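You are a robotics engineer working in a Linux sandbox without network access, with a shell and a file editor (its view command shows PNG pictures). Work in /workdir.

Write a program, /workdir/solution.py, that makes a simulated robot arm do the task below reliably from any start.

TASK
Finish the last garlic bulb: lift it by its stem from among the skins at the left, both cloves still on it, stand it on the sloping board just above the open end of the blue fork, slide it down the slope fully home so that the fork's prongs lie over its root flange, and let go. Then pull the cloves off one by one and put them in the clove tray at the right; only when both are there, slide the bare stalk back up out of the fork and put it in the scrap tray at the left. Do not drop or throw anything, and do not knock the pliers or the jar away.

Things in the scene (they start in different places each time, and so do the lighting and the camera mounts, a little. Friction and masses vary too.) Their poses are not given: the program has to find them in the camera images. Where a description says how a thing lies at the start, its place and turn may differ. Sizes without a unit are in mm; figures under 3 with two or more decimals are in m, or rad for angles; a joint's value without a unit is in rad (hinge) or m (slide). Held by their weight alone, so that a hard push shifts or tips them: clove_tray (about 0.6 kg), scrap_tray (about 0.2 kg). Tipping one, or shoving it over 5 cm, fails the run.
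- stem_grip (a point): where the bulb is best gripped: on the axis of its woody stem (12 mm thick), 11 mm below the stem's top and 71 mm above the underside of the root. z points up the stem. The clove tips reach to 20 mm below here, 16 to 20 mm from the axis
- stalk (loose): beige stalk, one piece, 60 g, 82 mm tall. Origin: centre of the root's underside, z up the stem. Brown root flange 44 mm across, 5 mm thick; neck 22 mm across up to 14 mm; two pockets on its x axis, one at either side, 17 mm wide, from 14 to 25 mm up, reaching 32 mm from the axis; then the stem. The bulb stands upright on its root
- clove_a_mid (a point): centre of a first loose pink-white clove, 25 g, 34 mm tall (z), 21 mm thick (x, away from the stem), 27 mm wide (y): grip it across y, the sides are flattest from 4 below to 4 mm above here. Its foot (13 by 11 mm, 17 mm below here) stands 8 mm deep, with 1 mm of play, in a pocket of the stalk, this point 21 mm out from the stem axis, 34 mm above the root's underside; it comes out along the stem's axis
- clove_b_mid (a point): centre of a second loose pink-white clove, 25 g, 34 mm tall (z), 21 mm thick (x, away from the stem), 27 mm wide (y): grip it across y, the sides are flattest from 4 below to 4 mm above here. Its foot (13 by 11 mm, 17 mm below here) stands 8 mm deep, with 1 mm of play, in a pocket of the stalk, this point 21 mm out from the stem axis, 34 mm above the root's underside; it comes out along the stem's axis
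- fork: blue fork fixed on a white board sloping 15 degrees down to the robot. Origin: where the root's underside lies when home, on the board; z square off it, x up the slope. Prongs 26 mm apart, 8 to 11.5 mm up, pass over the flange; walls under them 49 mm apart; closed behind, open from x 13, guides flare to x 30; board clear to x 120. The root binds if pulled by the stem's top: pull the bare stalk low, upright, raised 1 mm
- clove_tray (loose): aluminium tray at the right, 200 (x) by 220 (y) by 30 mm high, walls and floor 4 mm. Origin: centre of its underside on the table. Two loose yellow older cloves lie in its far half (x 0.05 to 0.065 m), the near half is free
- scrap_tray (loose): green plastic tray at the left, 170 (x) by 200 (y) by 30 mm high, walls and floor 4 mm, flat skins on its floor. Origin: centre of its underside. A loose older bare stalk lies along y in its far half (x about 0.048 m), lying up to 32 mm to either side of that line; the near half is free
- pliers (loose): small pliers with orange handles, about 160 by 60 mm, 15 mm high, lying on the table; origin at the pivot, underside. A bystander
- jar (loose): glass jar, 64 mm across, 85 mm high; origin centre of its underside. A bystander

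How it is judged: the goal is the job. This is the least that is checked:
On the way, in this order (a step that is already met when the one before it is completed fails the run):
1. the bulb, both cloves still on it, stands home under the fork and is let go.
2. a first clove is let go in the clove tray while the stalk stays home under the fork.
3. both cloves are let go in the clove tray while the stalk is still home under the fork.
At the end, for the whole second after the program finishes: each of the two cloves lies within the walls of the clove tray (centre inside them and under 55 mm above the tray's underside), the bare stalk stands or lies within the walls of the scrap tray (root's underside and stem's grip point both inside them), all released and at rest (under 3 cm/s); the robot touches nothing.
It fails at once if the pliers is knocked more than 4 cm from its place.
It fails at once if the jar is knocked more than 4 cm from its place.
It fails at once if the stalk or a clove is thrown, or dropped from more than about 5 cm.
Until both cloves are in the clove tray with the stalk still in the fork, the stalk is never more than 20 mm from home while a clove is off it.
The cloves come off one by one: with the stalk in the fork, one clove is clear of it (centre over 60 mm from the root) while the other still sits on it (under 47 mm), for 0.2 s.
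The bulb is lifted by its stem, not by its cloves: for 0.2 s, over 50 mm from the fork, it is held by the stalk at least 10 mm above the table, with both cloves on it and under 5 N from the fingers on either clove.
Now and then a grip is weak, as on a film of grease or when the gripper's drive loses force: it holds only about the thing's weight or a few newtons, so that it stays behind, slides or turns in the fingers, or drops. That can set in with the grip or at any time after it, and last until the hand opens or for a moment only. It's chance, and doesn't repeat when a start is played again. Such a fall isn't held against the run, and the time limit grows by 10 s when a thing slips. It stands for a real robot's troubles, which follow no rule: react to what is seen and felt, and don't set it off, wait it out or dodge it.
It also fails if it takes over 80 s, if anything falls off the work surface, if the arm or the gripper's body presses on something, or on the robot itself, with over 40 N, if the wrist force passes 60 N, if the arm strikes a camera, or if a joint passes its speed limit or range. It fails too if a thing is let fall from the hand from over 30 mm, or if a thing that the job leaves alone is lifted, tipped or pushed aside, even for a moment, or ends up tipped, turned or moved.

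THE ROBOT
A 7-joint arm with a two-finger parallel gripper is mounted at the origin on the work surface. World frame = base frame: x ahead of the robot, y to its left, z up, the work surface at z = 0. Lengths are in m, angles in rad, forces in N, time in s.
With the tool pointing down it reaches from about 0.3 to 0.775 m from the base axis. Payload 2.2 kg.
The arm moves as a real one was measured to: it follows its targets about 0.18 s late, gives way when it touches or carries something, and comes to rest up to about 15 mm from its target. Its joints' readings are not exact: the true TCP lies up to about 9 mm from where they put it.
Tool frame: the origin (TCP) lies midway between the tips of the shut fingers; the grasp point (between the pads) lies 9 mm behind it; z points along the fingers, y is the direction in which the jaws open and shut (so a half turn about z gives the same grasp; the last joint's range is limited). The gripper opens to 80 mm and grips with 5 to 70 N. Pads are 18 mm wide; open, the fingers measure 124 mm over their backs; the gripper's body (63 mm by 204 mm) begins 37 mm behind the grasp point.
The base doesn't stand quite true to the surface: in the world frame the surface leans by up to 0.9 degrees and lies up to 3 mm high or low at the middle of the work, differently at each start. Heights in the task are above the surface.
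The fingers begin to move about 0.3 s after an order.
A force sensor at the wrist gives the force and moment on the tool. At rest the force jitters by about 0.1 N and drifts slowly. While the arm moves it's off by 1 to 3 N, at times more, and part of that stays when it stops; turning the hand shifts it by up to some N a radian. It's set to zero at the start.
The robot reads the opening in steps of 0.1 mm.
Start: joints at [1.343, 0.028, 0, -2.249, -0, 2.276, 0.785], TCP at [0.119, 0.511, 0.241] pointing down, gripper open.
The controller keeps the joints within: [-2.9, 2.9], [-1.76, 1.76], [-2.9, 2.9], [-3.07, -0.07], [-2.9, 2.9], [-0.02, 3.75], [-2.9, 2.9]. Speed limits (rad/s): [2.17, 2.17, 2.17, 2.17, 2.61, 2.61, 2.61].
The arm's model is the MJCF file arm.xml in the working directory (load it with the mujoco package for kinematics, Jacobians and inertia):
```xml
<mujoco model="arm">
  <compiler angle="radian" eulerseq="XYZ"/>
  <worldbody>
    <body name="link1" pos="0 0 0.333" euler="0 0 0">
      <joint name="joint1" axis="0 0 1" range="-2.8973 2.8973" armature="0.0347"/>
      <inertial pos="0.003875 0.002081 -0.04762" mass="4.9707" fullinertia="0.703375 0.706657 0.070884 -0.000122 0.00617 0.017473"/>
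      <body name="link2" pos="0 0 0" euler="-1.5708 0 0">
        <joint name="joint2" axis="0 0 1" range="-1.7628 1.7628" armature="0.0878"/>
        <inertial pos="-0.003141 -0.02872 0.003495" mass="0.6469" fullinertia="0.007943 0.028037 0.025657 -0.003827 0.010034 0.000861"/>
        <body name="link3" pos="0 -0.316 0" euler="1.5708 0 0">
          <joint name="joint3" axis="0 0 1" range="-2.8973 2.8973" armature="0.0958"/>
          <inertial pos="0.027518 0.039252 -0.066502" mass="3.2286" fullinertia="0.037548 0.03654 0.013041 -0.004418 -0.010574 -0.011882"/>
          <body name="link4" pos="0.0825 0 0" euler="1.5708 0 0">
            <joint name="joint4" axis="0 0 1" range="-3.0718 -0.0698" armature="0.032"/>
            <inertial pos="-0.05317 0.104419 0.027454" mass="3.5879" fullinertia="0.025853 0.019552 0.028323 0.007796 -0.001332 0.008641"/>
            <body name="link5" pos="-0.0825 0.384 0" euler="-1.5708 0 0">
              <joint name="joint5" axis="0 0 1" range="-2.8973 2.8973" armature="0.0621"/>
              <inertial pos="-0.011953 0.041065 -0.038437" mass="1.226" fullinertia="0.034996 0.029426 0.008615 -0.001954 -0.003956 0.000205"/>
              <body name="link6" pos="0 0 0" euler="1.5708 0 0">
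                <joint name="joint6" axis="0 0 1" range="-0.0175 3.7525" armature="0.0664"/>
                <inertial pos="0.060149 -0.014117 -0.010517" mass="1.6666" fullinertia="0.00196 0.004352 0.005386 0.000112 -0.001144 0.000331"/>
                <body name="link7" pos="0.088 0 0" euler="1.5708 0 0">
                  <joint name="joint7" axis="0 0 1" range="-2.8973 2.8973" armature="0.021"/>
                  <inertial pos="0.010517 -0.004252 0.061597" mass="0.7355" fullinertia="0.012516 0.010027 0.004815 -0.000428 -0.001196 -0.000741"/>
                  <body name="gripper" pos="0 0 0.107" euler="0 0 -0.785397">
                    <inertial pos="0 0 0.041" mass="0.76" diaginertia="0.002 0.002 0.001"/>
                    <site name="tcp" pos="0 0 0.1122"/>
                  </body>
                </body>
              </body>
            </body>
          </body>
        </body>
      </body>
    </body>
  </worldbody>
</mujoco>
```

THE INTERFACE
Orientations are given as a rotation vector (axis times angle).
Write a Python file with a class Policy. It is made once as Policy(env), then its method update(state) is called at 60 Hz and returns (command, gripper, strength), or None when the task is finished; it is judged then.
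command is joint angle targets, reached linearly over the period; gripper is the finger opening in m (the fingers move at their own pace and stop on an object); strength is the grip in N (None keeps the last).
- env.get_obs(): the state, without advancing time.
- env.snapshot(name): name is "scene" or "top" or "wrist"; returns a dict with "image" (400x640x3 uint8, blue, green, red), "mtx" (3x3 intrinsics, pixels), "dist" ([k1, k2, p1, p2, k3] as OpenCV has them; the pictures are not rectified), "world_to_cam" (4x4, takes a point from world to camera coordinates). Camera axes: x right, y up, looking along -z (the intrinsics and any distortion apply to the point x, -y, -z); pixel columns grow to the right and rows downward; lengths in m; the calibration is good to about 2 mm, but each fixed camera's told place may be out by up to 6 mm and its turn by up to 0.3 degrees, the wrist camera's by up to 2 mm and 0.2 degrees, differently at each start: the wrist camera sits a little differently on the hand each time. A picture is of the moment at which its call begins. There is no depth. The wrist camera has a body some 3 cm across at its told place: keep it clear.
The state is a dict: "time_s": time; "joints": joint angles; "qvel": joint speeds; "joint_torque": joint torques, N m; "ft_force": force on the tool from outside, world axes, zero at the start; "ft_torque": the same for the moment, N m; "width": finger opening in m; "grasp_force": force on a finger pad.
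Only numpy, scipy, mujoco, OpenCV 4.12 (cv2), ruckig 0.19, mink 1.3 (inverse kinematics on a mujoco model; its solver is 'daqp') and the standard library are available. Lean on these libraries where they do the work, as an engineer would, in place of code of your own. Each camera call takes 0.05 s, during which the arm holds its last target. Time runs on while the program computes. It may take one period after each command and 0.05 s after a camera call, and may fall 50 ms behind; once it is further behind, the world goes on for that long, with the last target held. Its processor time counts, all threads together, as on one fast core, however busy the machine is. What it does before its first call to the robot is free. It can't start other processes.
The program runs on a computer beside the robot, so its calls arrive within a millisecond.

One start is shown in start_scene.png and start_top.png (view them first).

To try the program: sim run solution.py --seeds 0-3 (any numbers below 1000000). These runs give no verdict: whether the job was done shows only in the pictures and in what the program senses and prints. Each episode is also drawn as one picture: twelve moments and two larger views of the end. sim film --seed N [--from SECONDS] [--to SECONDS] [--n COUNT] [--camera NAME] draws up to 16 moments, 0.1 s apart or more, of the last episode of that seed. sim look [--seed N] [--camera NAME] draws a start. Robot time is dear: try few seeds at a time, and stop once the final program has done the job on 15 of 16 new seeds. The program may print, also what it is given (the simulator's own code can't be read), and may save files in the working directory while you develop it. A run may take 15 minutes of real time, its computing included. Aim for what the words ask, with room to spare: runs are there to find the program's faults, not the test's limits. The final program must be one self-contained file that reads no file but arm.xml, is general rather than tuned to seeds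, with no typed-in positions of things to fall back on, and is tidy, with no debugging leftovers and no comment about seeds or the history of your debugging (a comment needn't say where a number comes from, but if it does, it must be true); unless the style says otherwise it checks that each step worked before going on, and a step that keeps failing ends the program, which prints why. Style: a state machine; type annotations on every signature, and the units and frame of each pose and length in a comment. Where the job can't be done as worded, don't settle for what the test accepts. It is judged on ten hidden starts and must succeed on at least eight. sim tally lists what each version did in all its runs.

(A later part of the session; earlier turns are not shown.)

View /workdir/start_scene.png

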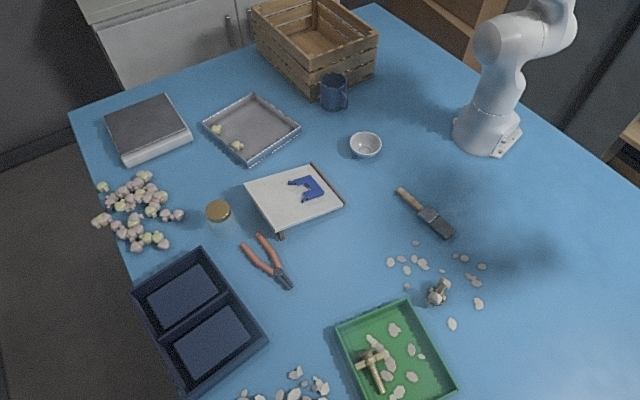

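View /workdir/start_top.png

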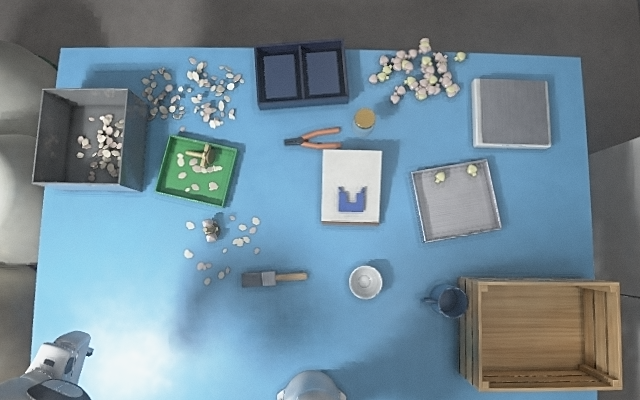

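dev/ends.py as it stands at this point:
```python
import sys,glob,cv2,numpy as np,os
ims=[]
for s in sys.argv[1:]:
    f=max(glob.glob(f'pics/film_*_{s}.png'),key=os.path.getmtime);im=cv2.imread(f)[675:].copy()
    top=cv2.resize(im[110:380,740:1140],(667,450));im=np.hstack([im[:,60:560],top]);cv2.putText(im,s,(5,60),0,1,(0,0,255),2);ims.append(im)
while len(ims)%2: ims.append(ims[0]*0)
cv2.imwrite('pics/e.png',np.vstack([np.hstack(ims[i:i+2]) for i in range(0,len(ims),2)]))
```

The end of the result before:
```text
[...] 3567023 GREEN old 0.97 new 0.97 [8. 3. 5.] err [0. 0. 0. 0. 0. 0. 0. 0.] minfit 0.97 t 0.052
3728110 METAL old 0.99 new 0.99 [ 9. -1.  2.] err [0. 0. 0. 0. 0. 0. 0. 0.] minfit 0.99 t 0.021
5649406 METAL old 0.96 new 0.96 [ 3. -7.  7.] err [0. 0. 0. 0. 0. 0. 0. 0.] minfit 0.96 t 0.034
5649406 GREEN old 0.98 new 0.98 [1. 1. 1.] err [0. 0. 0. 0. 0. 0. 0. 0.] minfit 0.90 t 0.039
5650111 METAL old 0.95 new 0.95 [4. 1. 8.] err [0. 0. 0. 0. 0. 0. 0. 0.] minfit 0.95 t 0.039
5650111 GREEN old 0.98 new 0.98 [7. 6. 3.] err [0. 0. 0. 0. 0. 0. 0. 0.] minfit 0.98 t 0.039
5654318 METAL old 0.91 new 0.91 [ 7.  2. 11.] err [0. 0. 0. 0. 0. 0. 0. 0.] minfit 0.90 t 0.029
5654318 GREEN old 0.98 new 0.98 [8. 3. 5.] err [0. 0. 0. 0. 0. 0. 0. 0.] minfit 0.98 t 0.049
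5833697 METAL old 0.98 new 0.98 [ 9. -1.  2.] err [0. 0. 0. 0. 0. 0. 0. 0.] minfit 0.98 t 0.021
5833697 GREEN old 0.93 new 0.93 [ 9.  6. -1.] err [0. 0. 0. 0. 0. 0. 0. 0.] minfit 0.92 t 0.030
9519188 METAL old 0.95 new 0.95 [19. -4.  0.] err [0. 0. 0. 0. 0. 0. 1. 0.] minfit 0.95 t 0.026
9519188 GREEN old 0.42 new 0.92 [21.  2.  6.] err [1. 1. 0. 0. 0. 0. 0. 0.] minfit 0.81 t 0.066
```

```bash
cd /workdir && md5sum solution.py; sim run solution.py --seeds 200-203 | grep -v drawn; python dev/ends.py 200 201 202 203
```

View /workdir/pics/e.png

```text
2f33ebd433cedfc8b272a692af521f7d  solution.py
seed 200: ran (60.92 s, 0.92 s of it while the program computed)
  peaks (forces smoothed over 0.04 s; joint_speed as a share of its limit): {'wrist_N': 7.58, 'joint_speed': 0.57}
  printed:
    8.7 s: PICK_BULB failed: the stem is not held firmly
    Done: both cloves are in the clove tray and the stalk is in the scrap tray.
seed 201: ran (54.36 s, 0.96 s of it while the program computed)
  peaks (forces smoothed over 0.04 s; joint_speed as a share of its limit): {'wrist_N': 6.22, 'joint_speed': 0.65}
  printed:
    Done: both cloves are in the clove tray and the stalk is in the scrap tray.
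seed 202: ran (55.43 s, 0.93 s of it while the program computed)
  peaks (forces smoothed over 0.04 s; joint_speed as a share of its limit): {'wrist_N': 5.73, 'joint_speed': 0.6}
  printed:
    Done: both cloves are in the clove tray and the stalk is in the scrap tray.
seed 203: ran (58.21 s, 0.94 s of it while the program computed)
  peaks (forces smoothed over 0.04 s; joint_speed as a share of its limit): {'wrist_N': 6.36, 'joint_speed': 0.66}
  printed:
    Done: both cloves are in the clove tray and the stalk is in the scrap tray.
4 run
```

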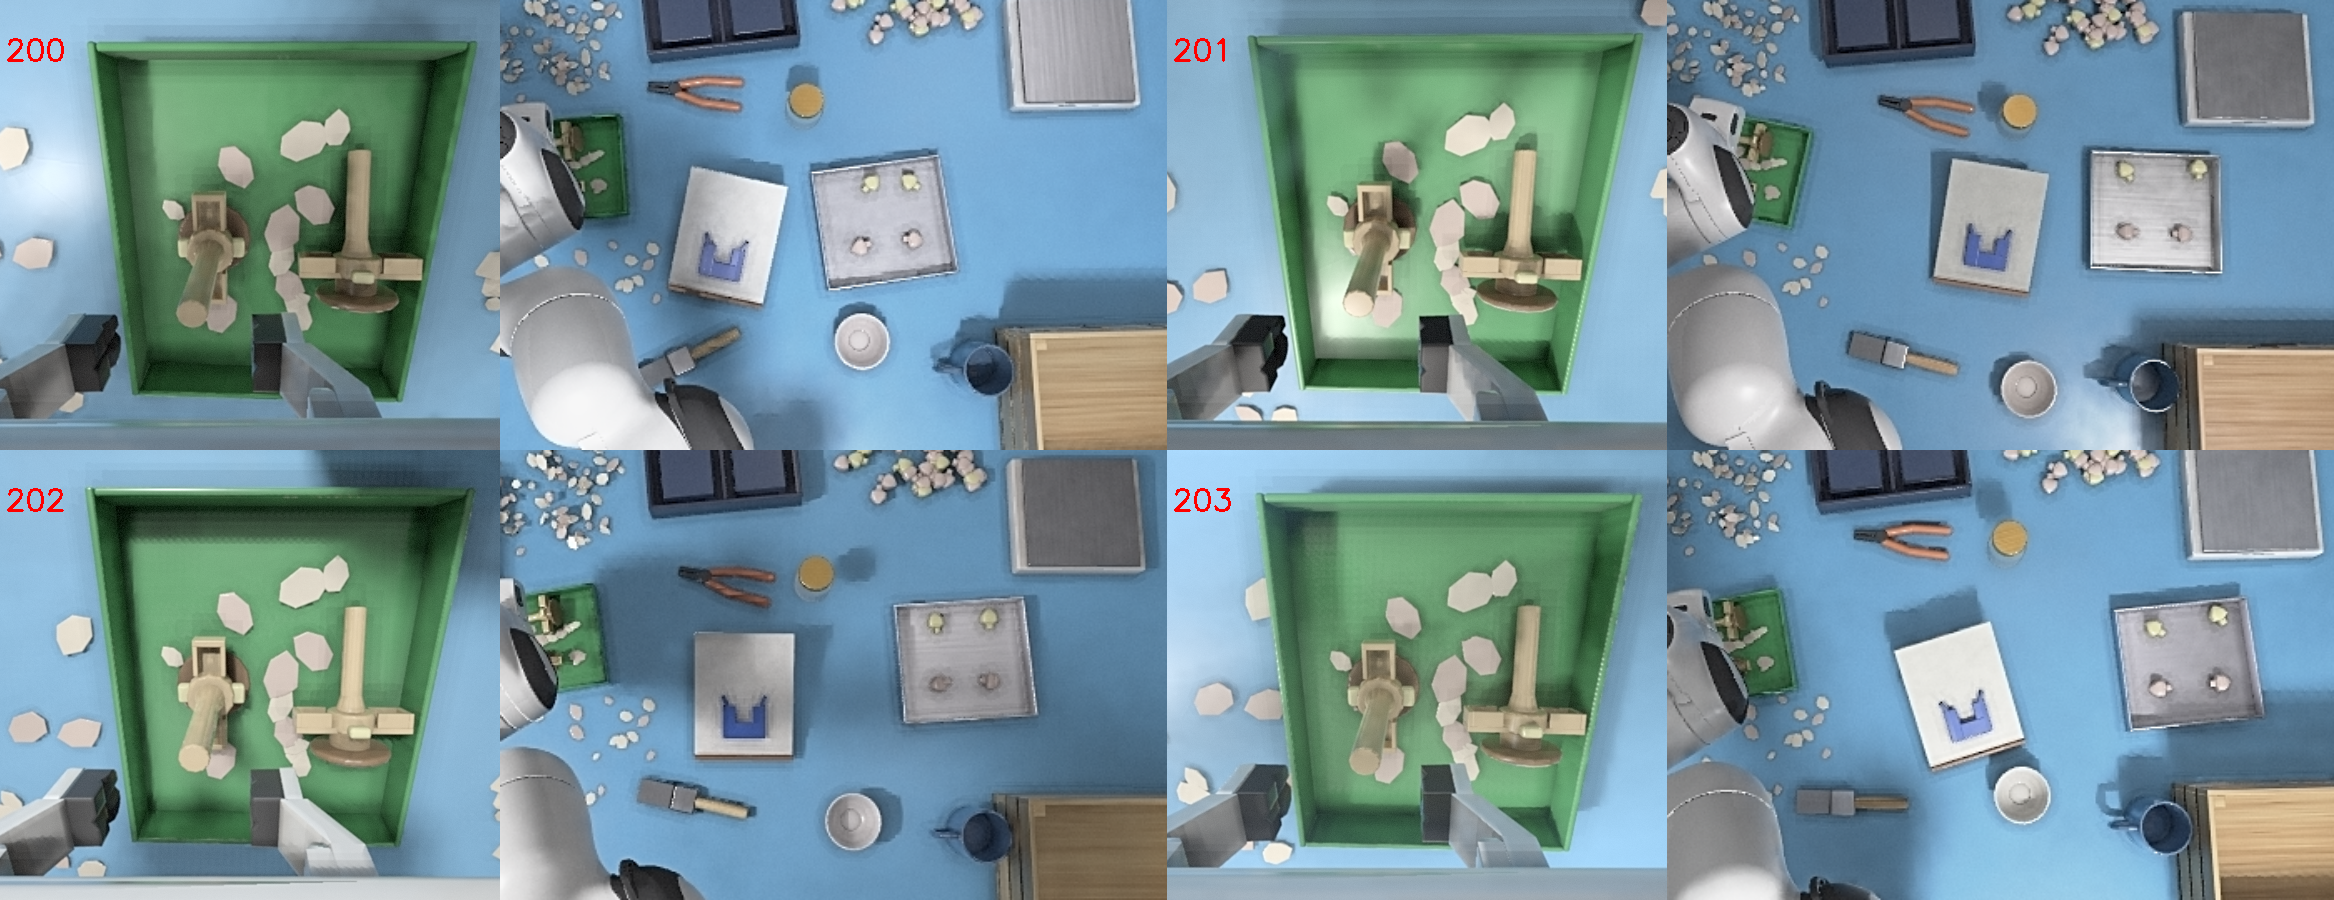

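```bash
cd /workdir && sim run solution.py --seeds 204-207 | grep -v drawn; python dev/ends.py 204 205 206 207
```

View /workdir/pics/e.png

```text
seed 204: ran (55.53 s, 0.88 s of it while the program computed)
  peaks (forces smoothed over 0.04 s; joint_speed as a share of its limit): {'wrist_N': 5.2, 'joint_speed': 0.62}
  printed:
    Done: both cloves are in the clove tray and the stalk is in the scrap tray.
seed 205: ran (52.23 s, 0.91 s of it while the program computed)
  peaks (forces smoothed over 0.04 s; joint_speed as a share of its limit): {'wrist_N': 4.96, 'joint_speed': 0.58}
  printed:
    Done: both cloves are in the clove tray and the stalk is in the scrap tray.
seed 206: ran (53.61 s, 0.94 s of it while the program computed)
  peaks (forces smoothed over 0.04 s; joint_speed as a share of its limit): {'wrist_N': 4.77, 'joint_speed': 0.57}
  printed:
    Done: both cloves are in the clove tray and the stalk is in the scrap tray.
seed 207: ran (58.93 s, 0.91 s of it while the program computed)
  peaks (forces smoothed over 0.04 s; joint_speed as a share of its limit): {'wrist_N': 5.12, 'joint_speed': 0.56}
  printed:
    8.2 s: PICK_BULB failed: the stem is not held firmly
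    Done: both cloves are in the clove tray and the stalk is in the scrap tray.
4 run
```

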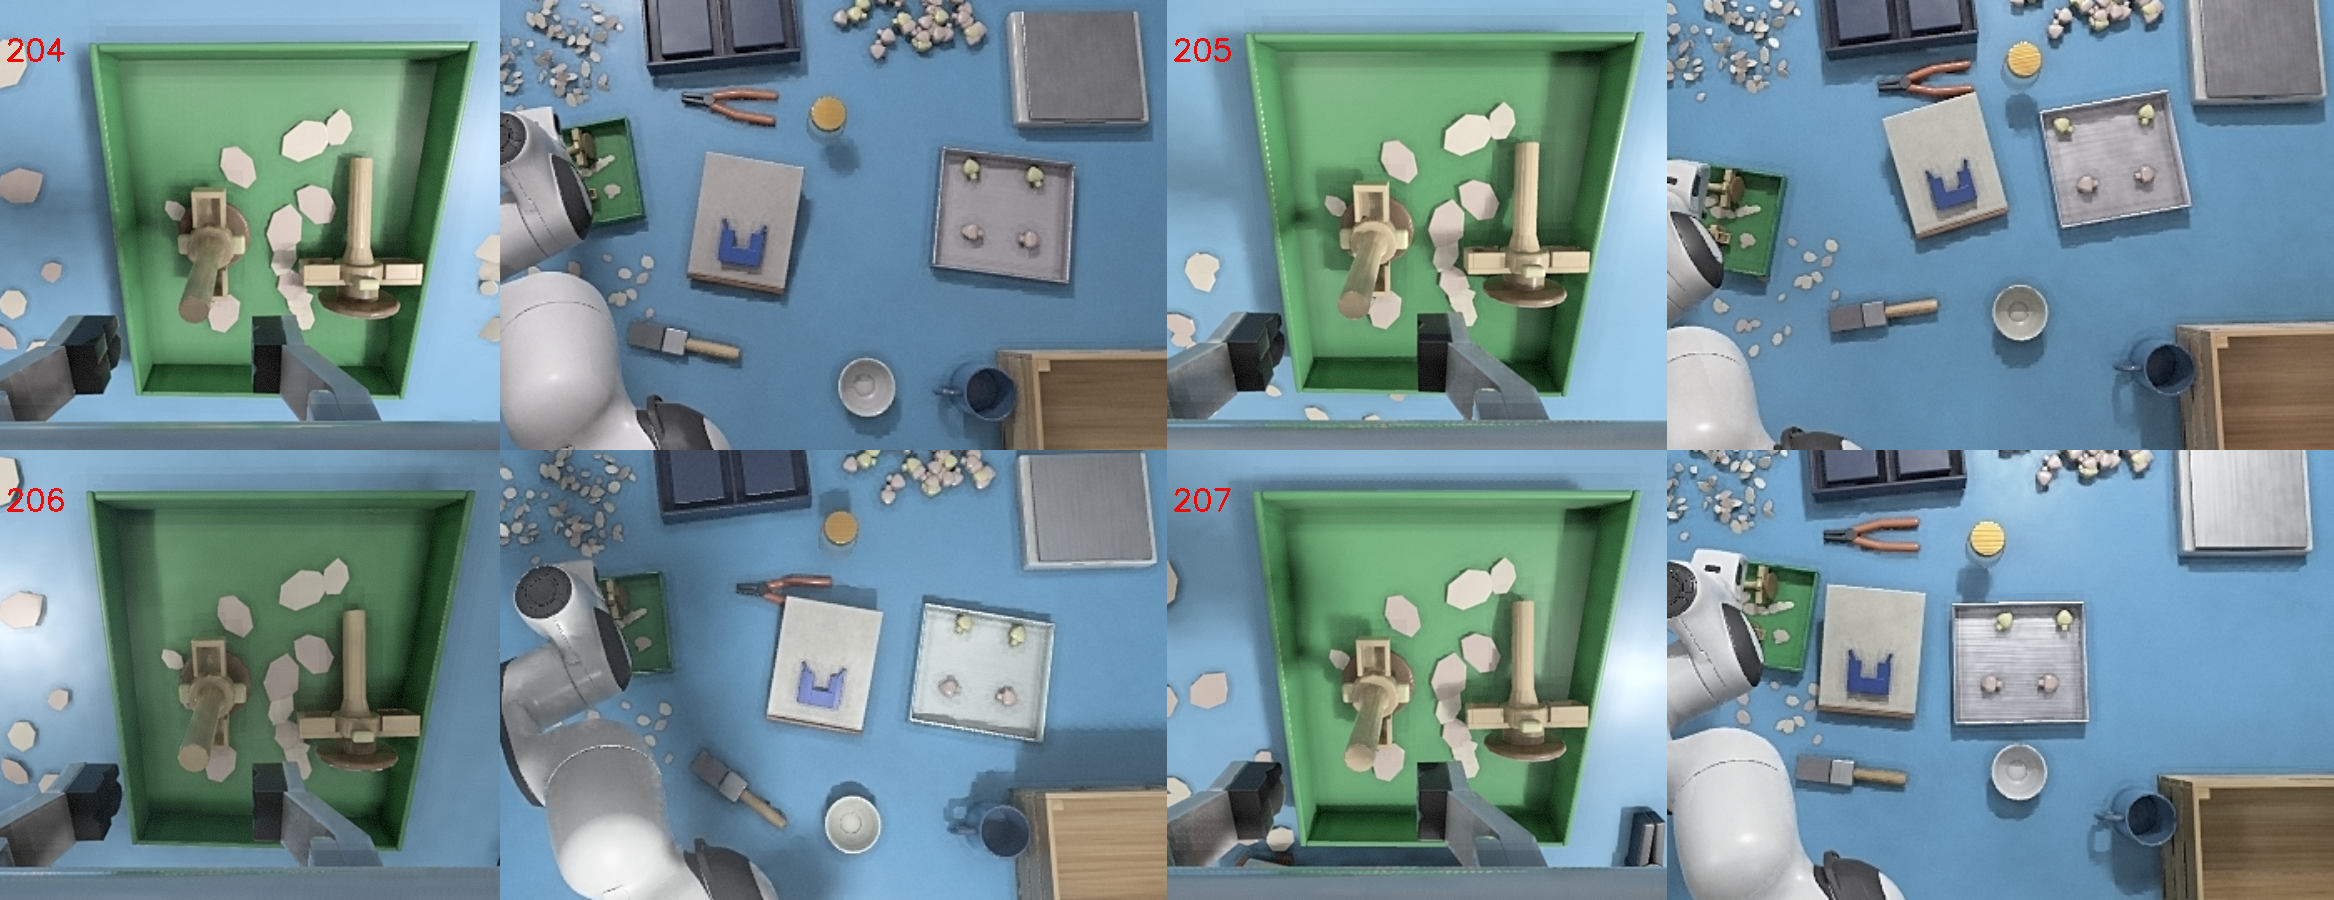

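```bash
cd /workdir && sim run solution.py --seeds 208-211 | grep -v drawn; python dev/ends.py 208 209 210 211
```

View /workdir/pics/e.png

```text
seed 208: ran (53.36 s, 0.91 s of it while the program computed)
  peaks (forces smoothed over 0.04 s; joint_speed as a share of its limit): {'wrist_N': 8.21, 'joint_speed': 0.57}
  printed:
    Done: both cloves are in the clove tray and the stalk is in the scrap tray.
seed 209: ran (53.33 s, 0.83 s of it while the program computed)
  peaks (forces smoothed over 0.04 s; joint_speed as a share of its limit): {'wrist_N': 6.03, 'joint_speed': 0.57}
  printed:
    Done: both cloves are in the clove tray and the stalk is in the scrap tray.
seed 210: ran (54.88 s, 0.9 s of it while the program computed)
  peaks (forces smoothed over 0.04 s; joint_speed as a share of its limit): {'wrist_N': 9.01, 'joint_speed': 0.56}
  printed:
    Done: both cloves are in the clove tray and the stalk is in the scrap tray.
seed 211: ran (55.39 s, 0.94 s of it while the program computed)
  peaks (forces smoothed over 0.04 s; joint_speed as a share of its limit): {'wrist_N': 4.83, 'joint_speed': 0.56}
  printed:
    Done: both cloves are in the clove tray and the stalk is in the scrap tray.
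4 run
```

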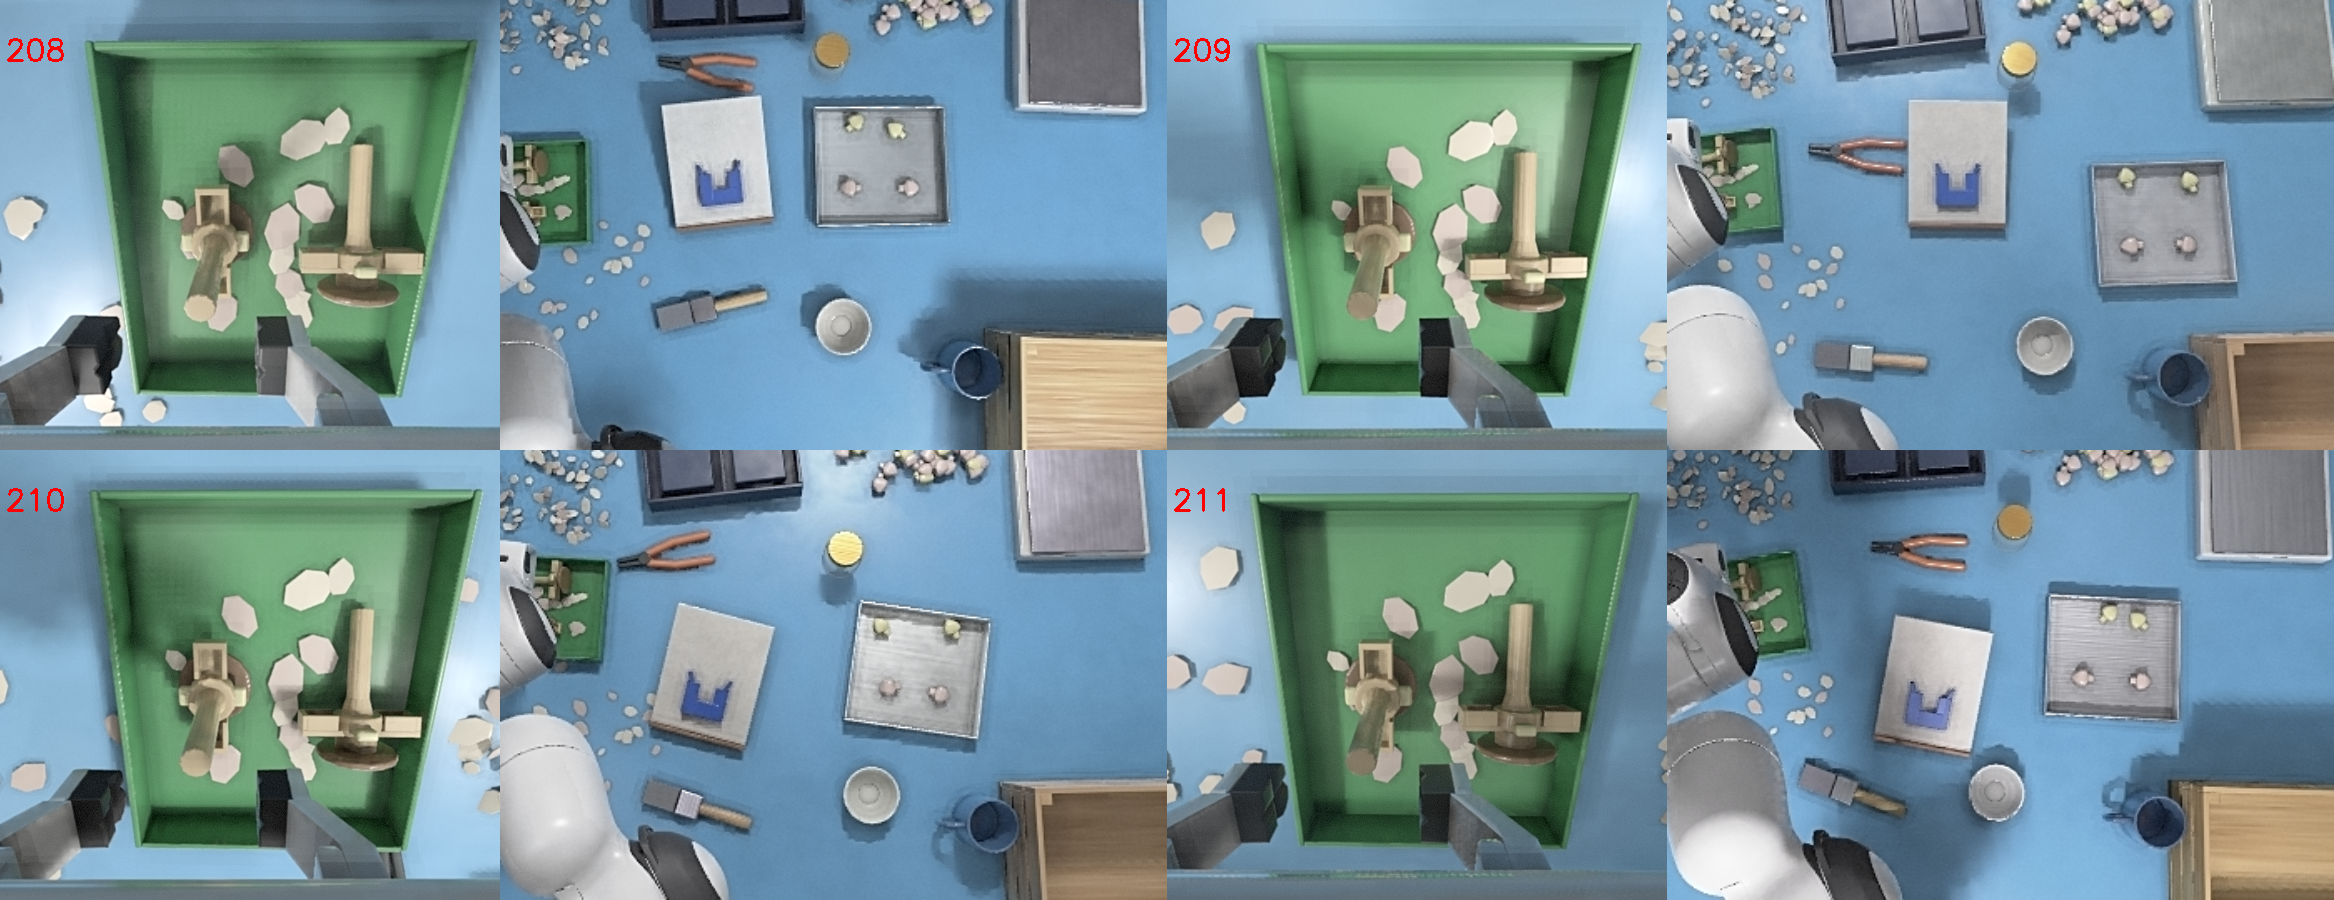

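```bash
cd /workdir && sim run solution.py --seeds 212-215 | grep -v drawn; python dev/ends.py 212 213 214 215; sim tally | tail -5; md5sum solution.py; wc -l solution.py
```

View /workdir/pics/e.png

```text
seed 212: ran (54.81 s, 0.86 s of it while the program computed)
  peaks (forces smoothed over 0.04 s; joint_speed as a share of its limit): {'wrist_N': 5.22, 'joint_speed': 0.6}
  printed:
    Done: both cloves are in the clove tray and the stalk is in the scrap tray.
seed 213: ran (54.86 s, 0.86 s of it while the program computed)
  peaks (forces smoothed over 0.04 s; joint_speed as a share of its limit): {'wrist_N': 5.51, 'joint_speed': 0.56}
  printed:
    Done: both cloves are in the clove tray and the stalk is in the scrap tray.
seed 214: ran (55.07 s, 0.93 s of it while the program computed)
  peaks (forces smoothed over 0.04 s; joint_speed as a share of its limit): {'wrist_N': 5.21, 'joint_speed': 0.56}
  printed:
    Done: both cloves are in the clove tray and the stalk is in the scrap tray.
seed 215: ran (58.47 s, 0.88 s of it while the program computed)
  peaks (forces smoothed over 0.04 s; joint_speed as a share of its limit): {'wrist_N': 4.15, 'joint_speed': 0.58}
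  printed:
    7.7 s: PICK_BULB failed: the stem is not held firmly
    Done: both cloves are in the clove tray and the stalk is in the scrap tray.
4 run
version 14, dev/logged.py: 4 runs, on seeds 20-23; peak wrist force 7 N, highest fall 2 mm, largest shift of a thing to be left alone 0 mm
version 15, dev/logged.py: 4 runs, on seeds 20-23; peak wrist force 7 N, highest fall 2 mm, largest shift of a thing to be left alone 0 mm
version 16, solution.py: 12 runs, on seeds 100-111; peak wrist force 9 N, highest fall 3 mm, largest shift of a thing to be left alone 0 mm
version 17, dev/logged.py: 1 runs, on seeds 110; peak wrist force 7 N, highest fall 1 mm, largest shift of a thing to be left alone 0 mm
version 18, solution.py as it stands: 16 runs, on seeds 200-215; peak wrist force 9 N, highest fall 3 mm, largest shift of a thing to be left alone 0 mm
2f33ebd433cedfc8b272a692af521f7d  solution.py
1292 solution.py
```

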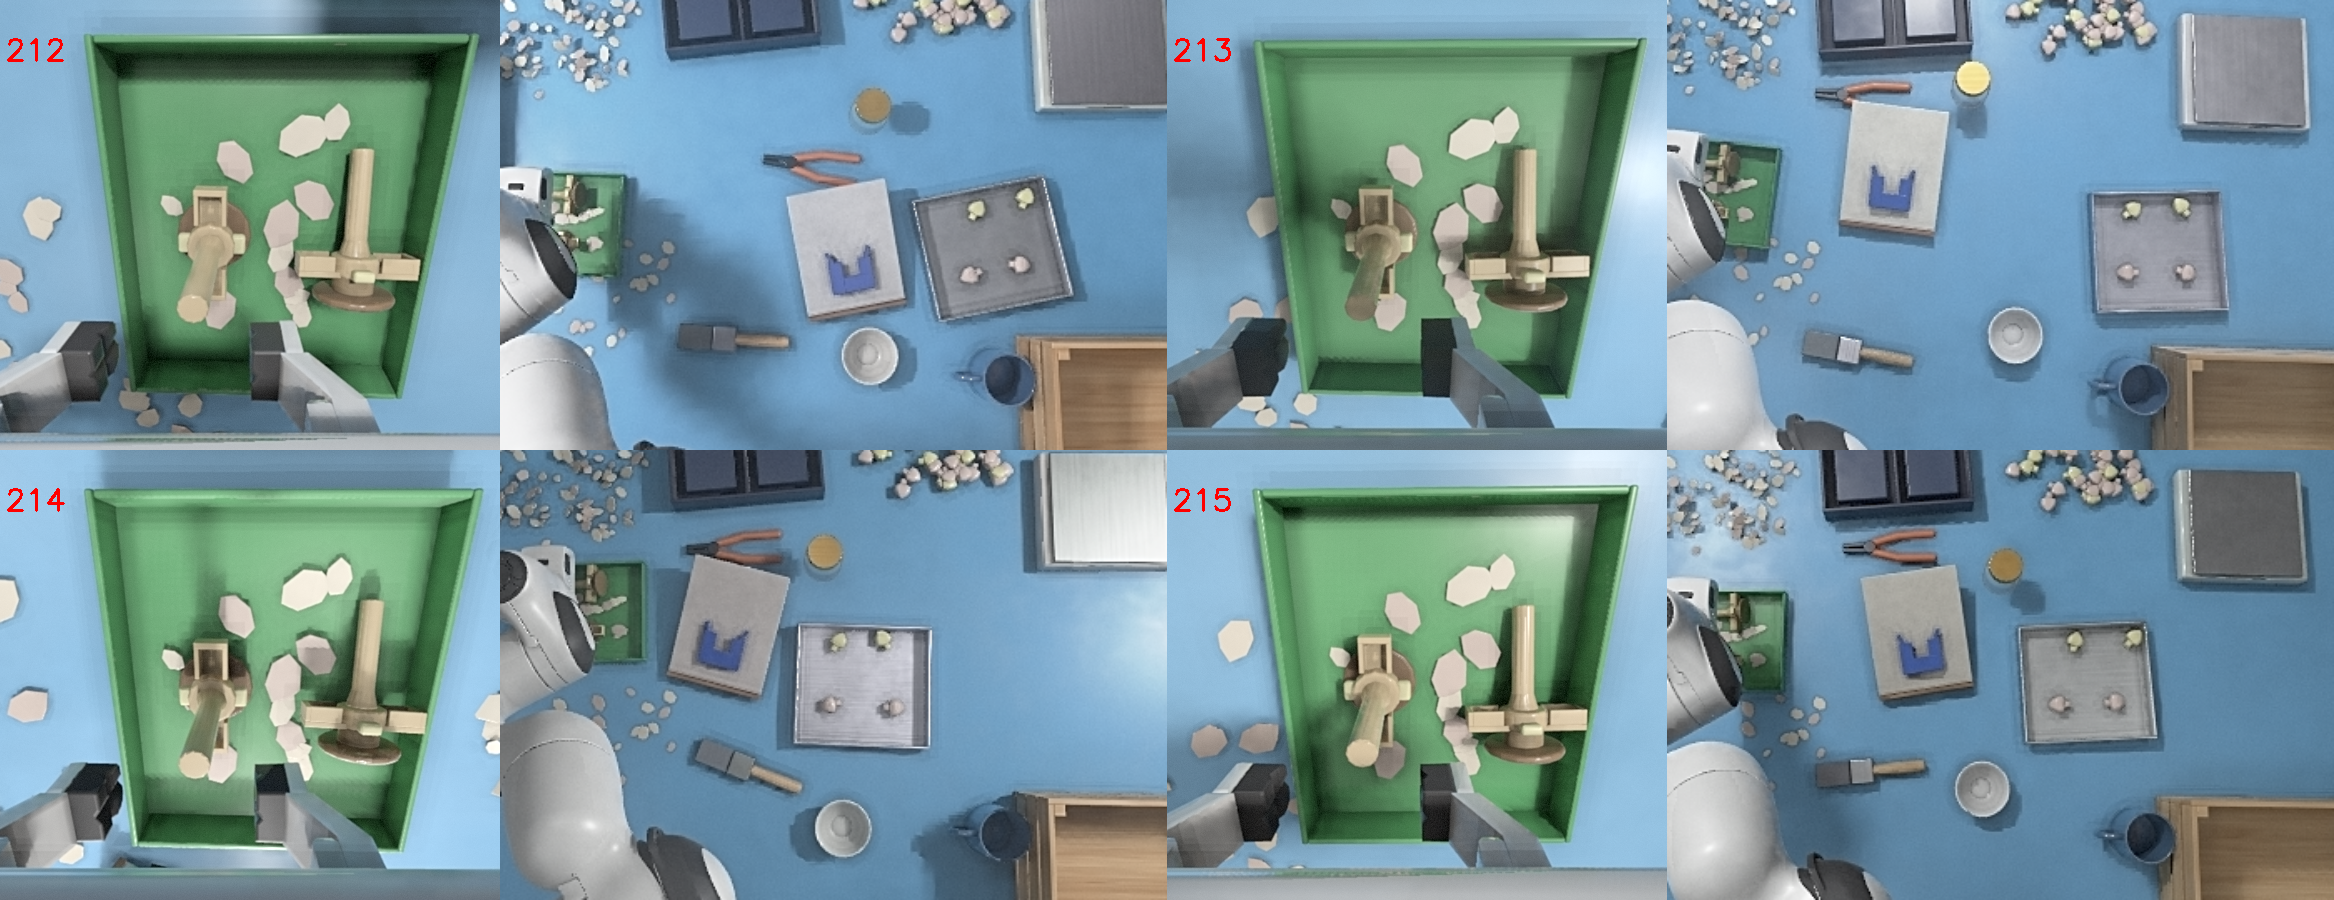

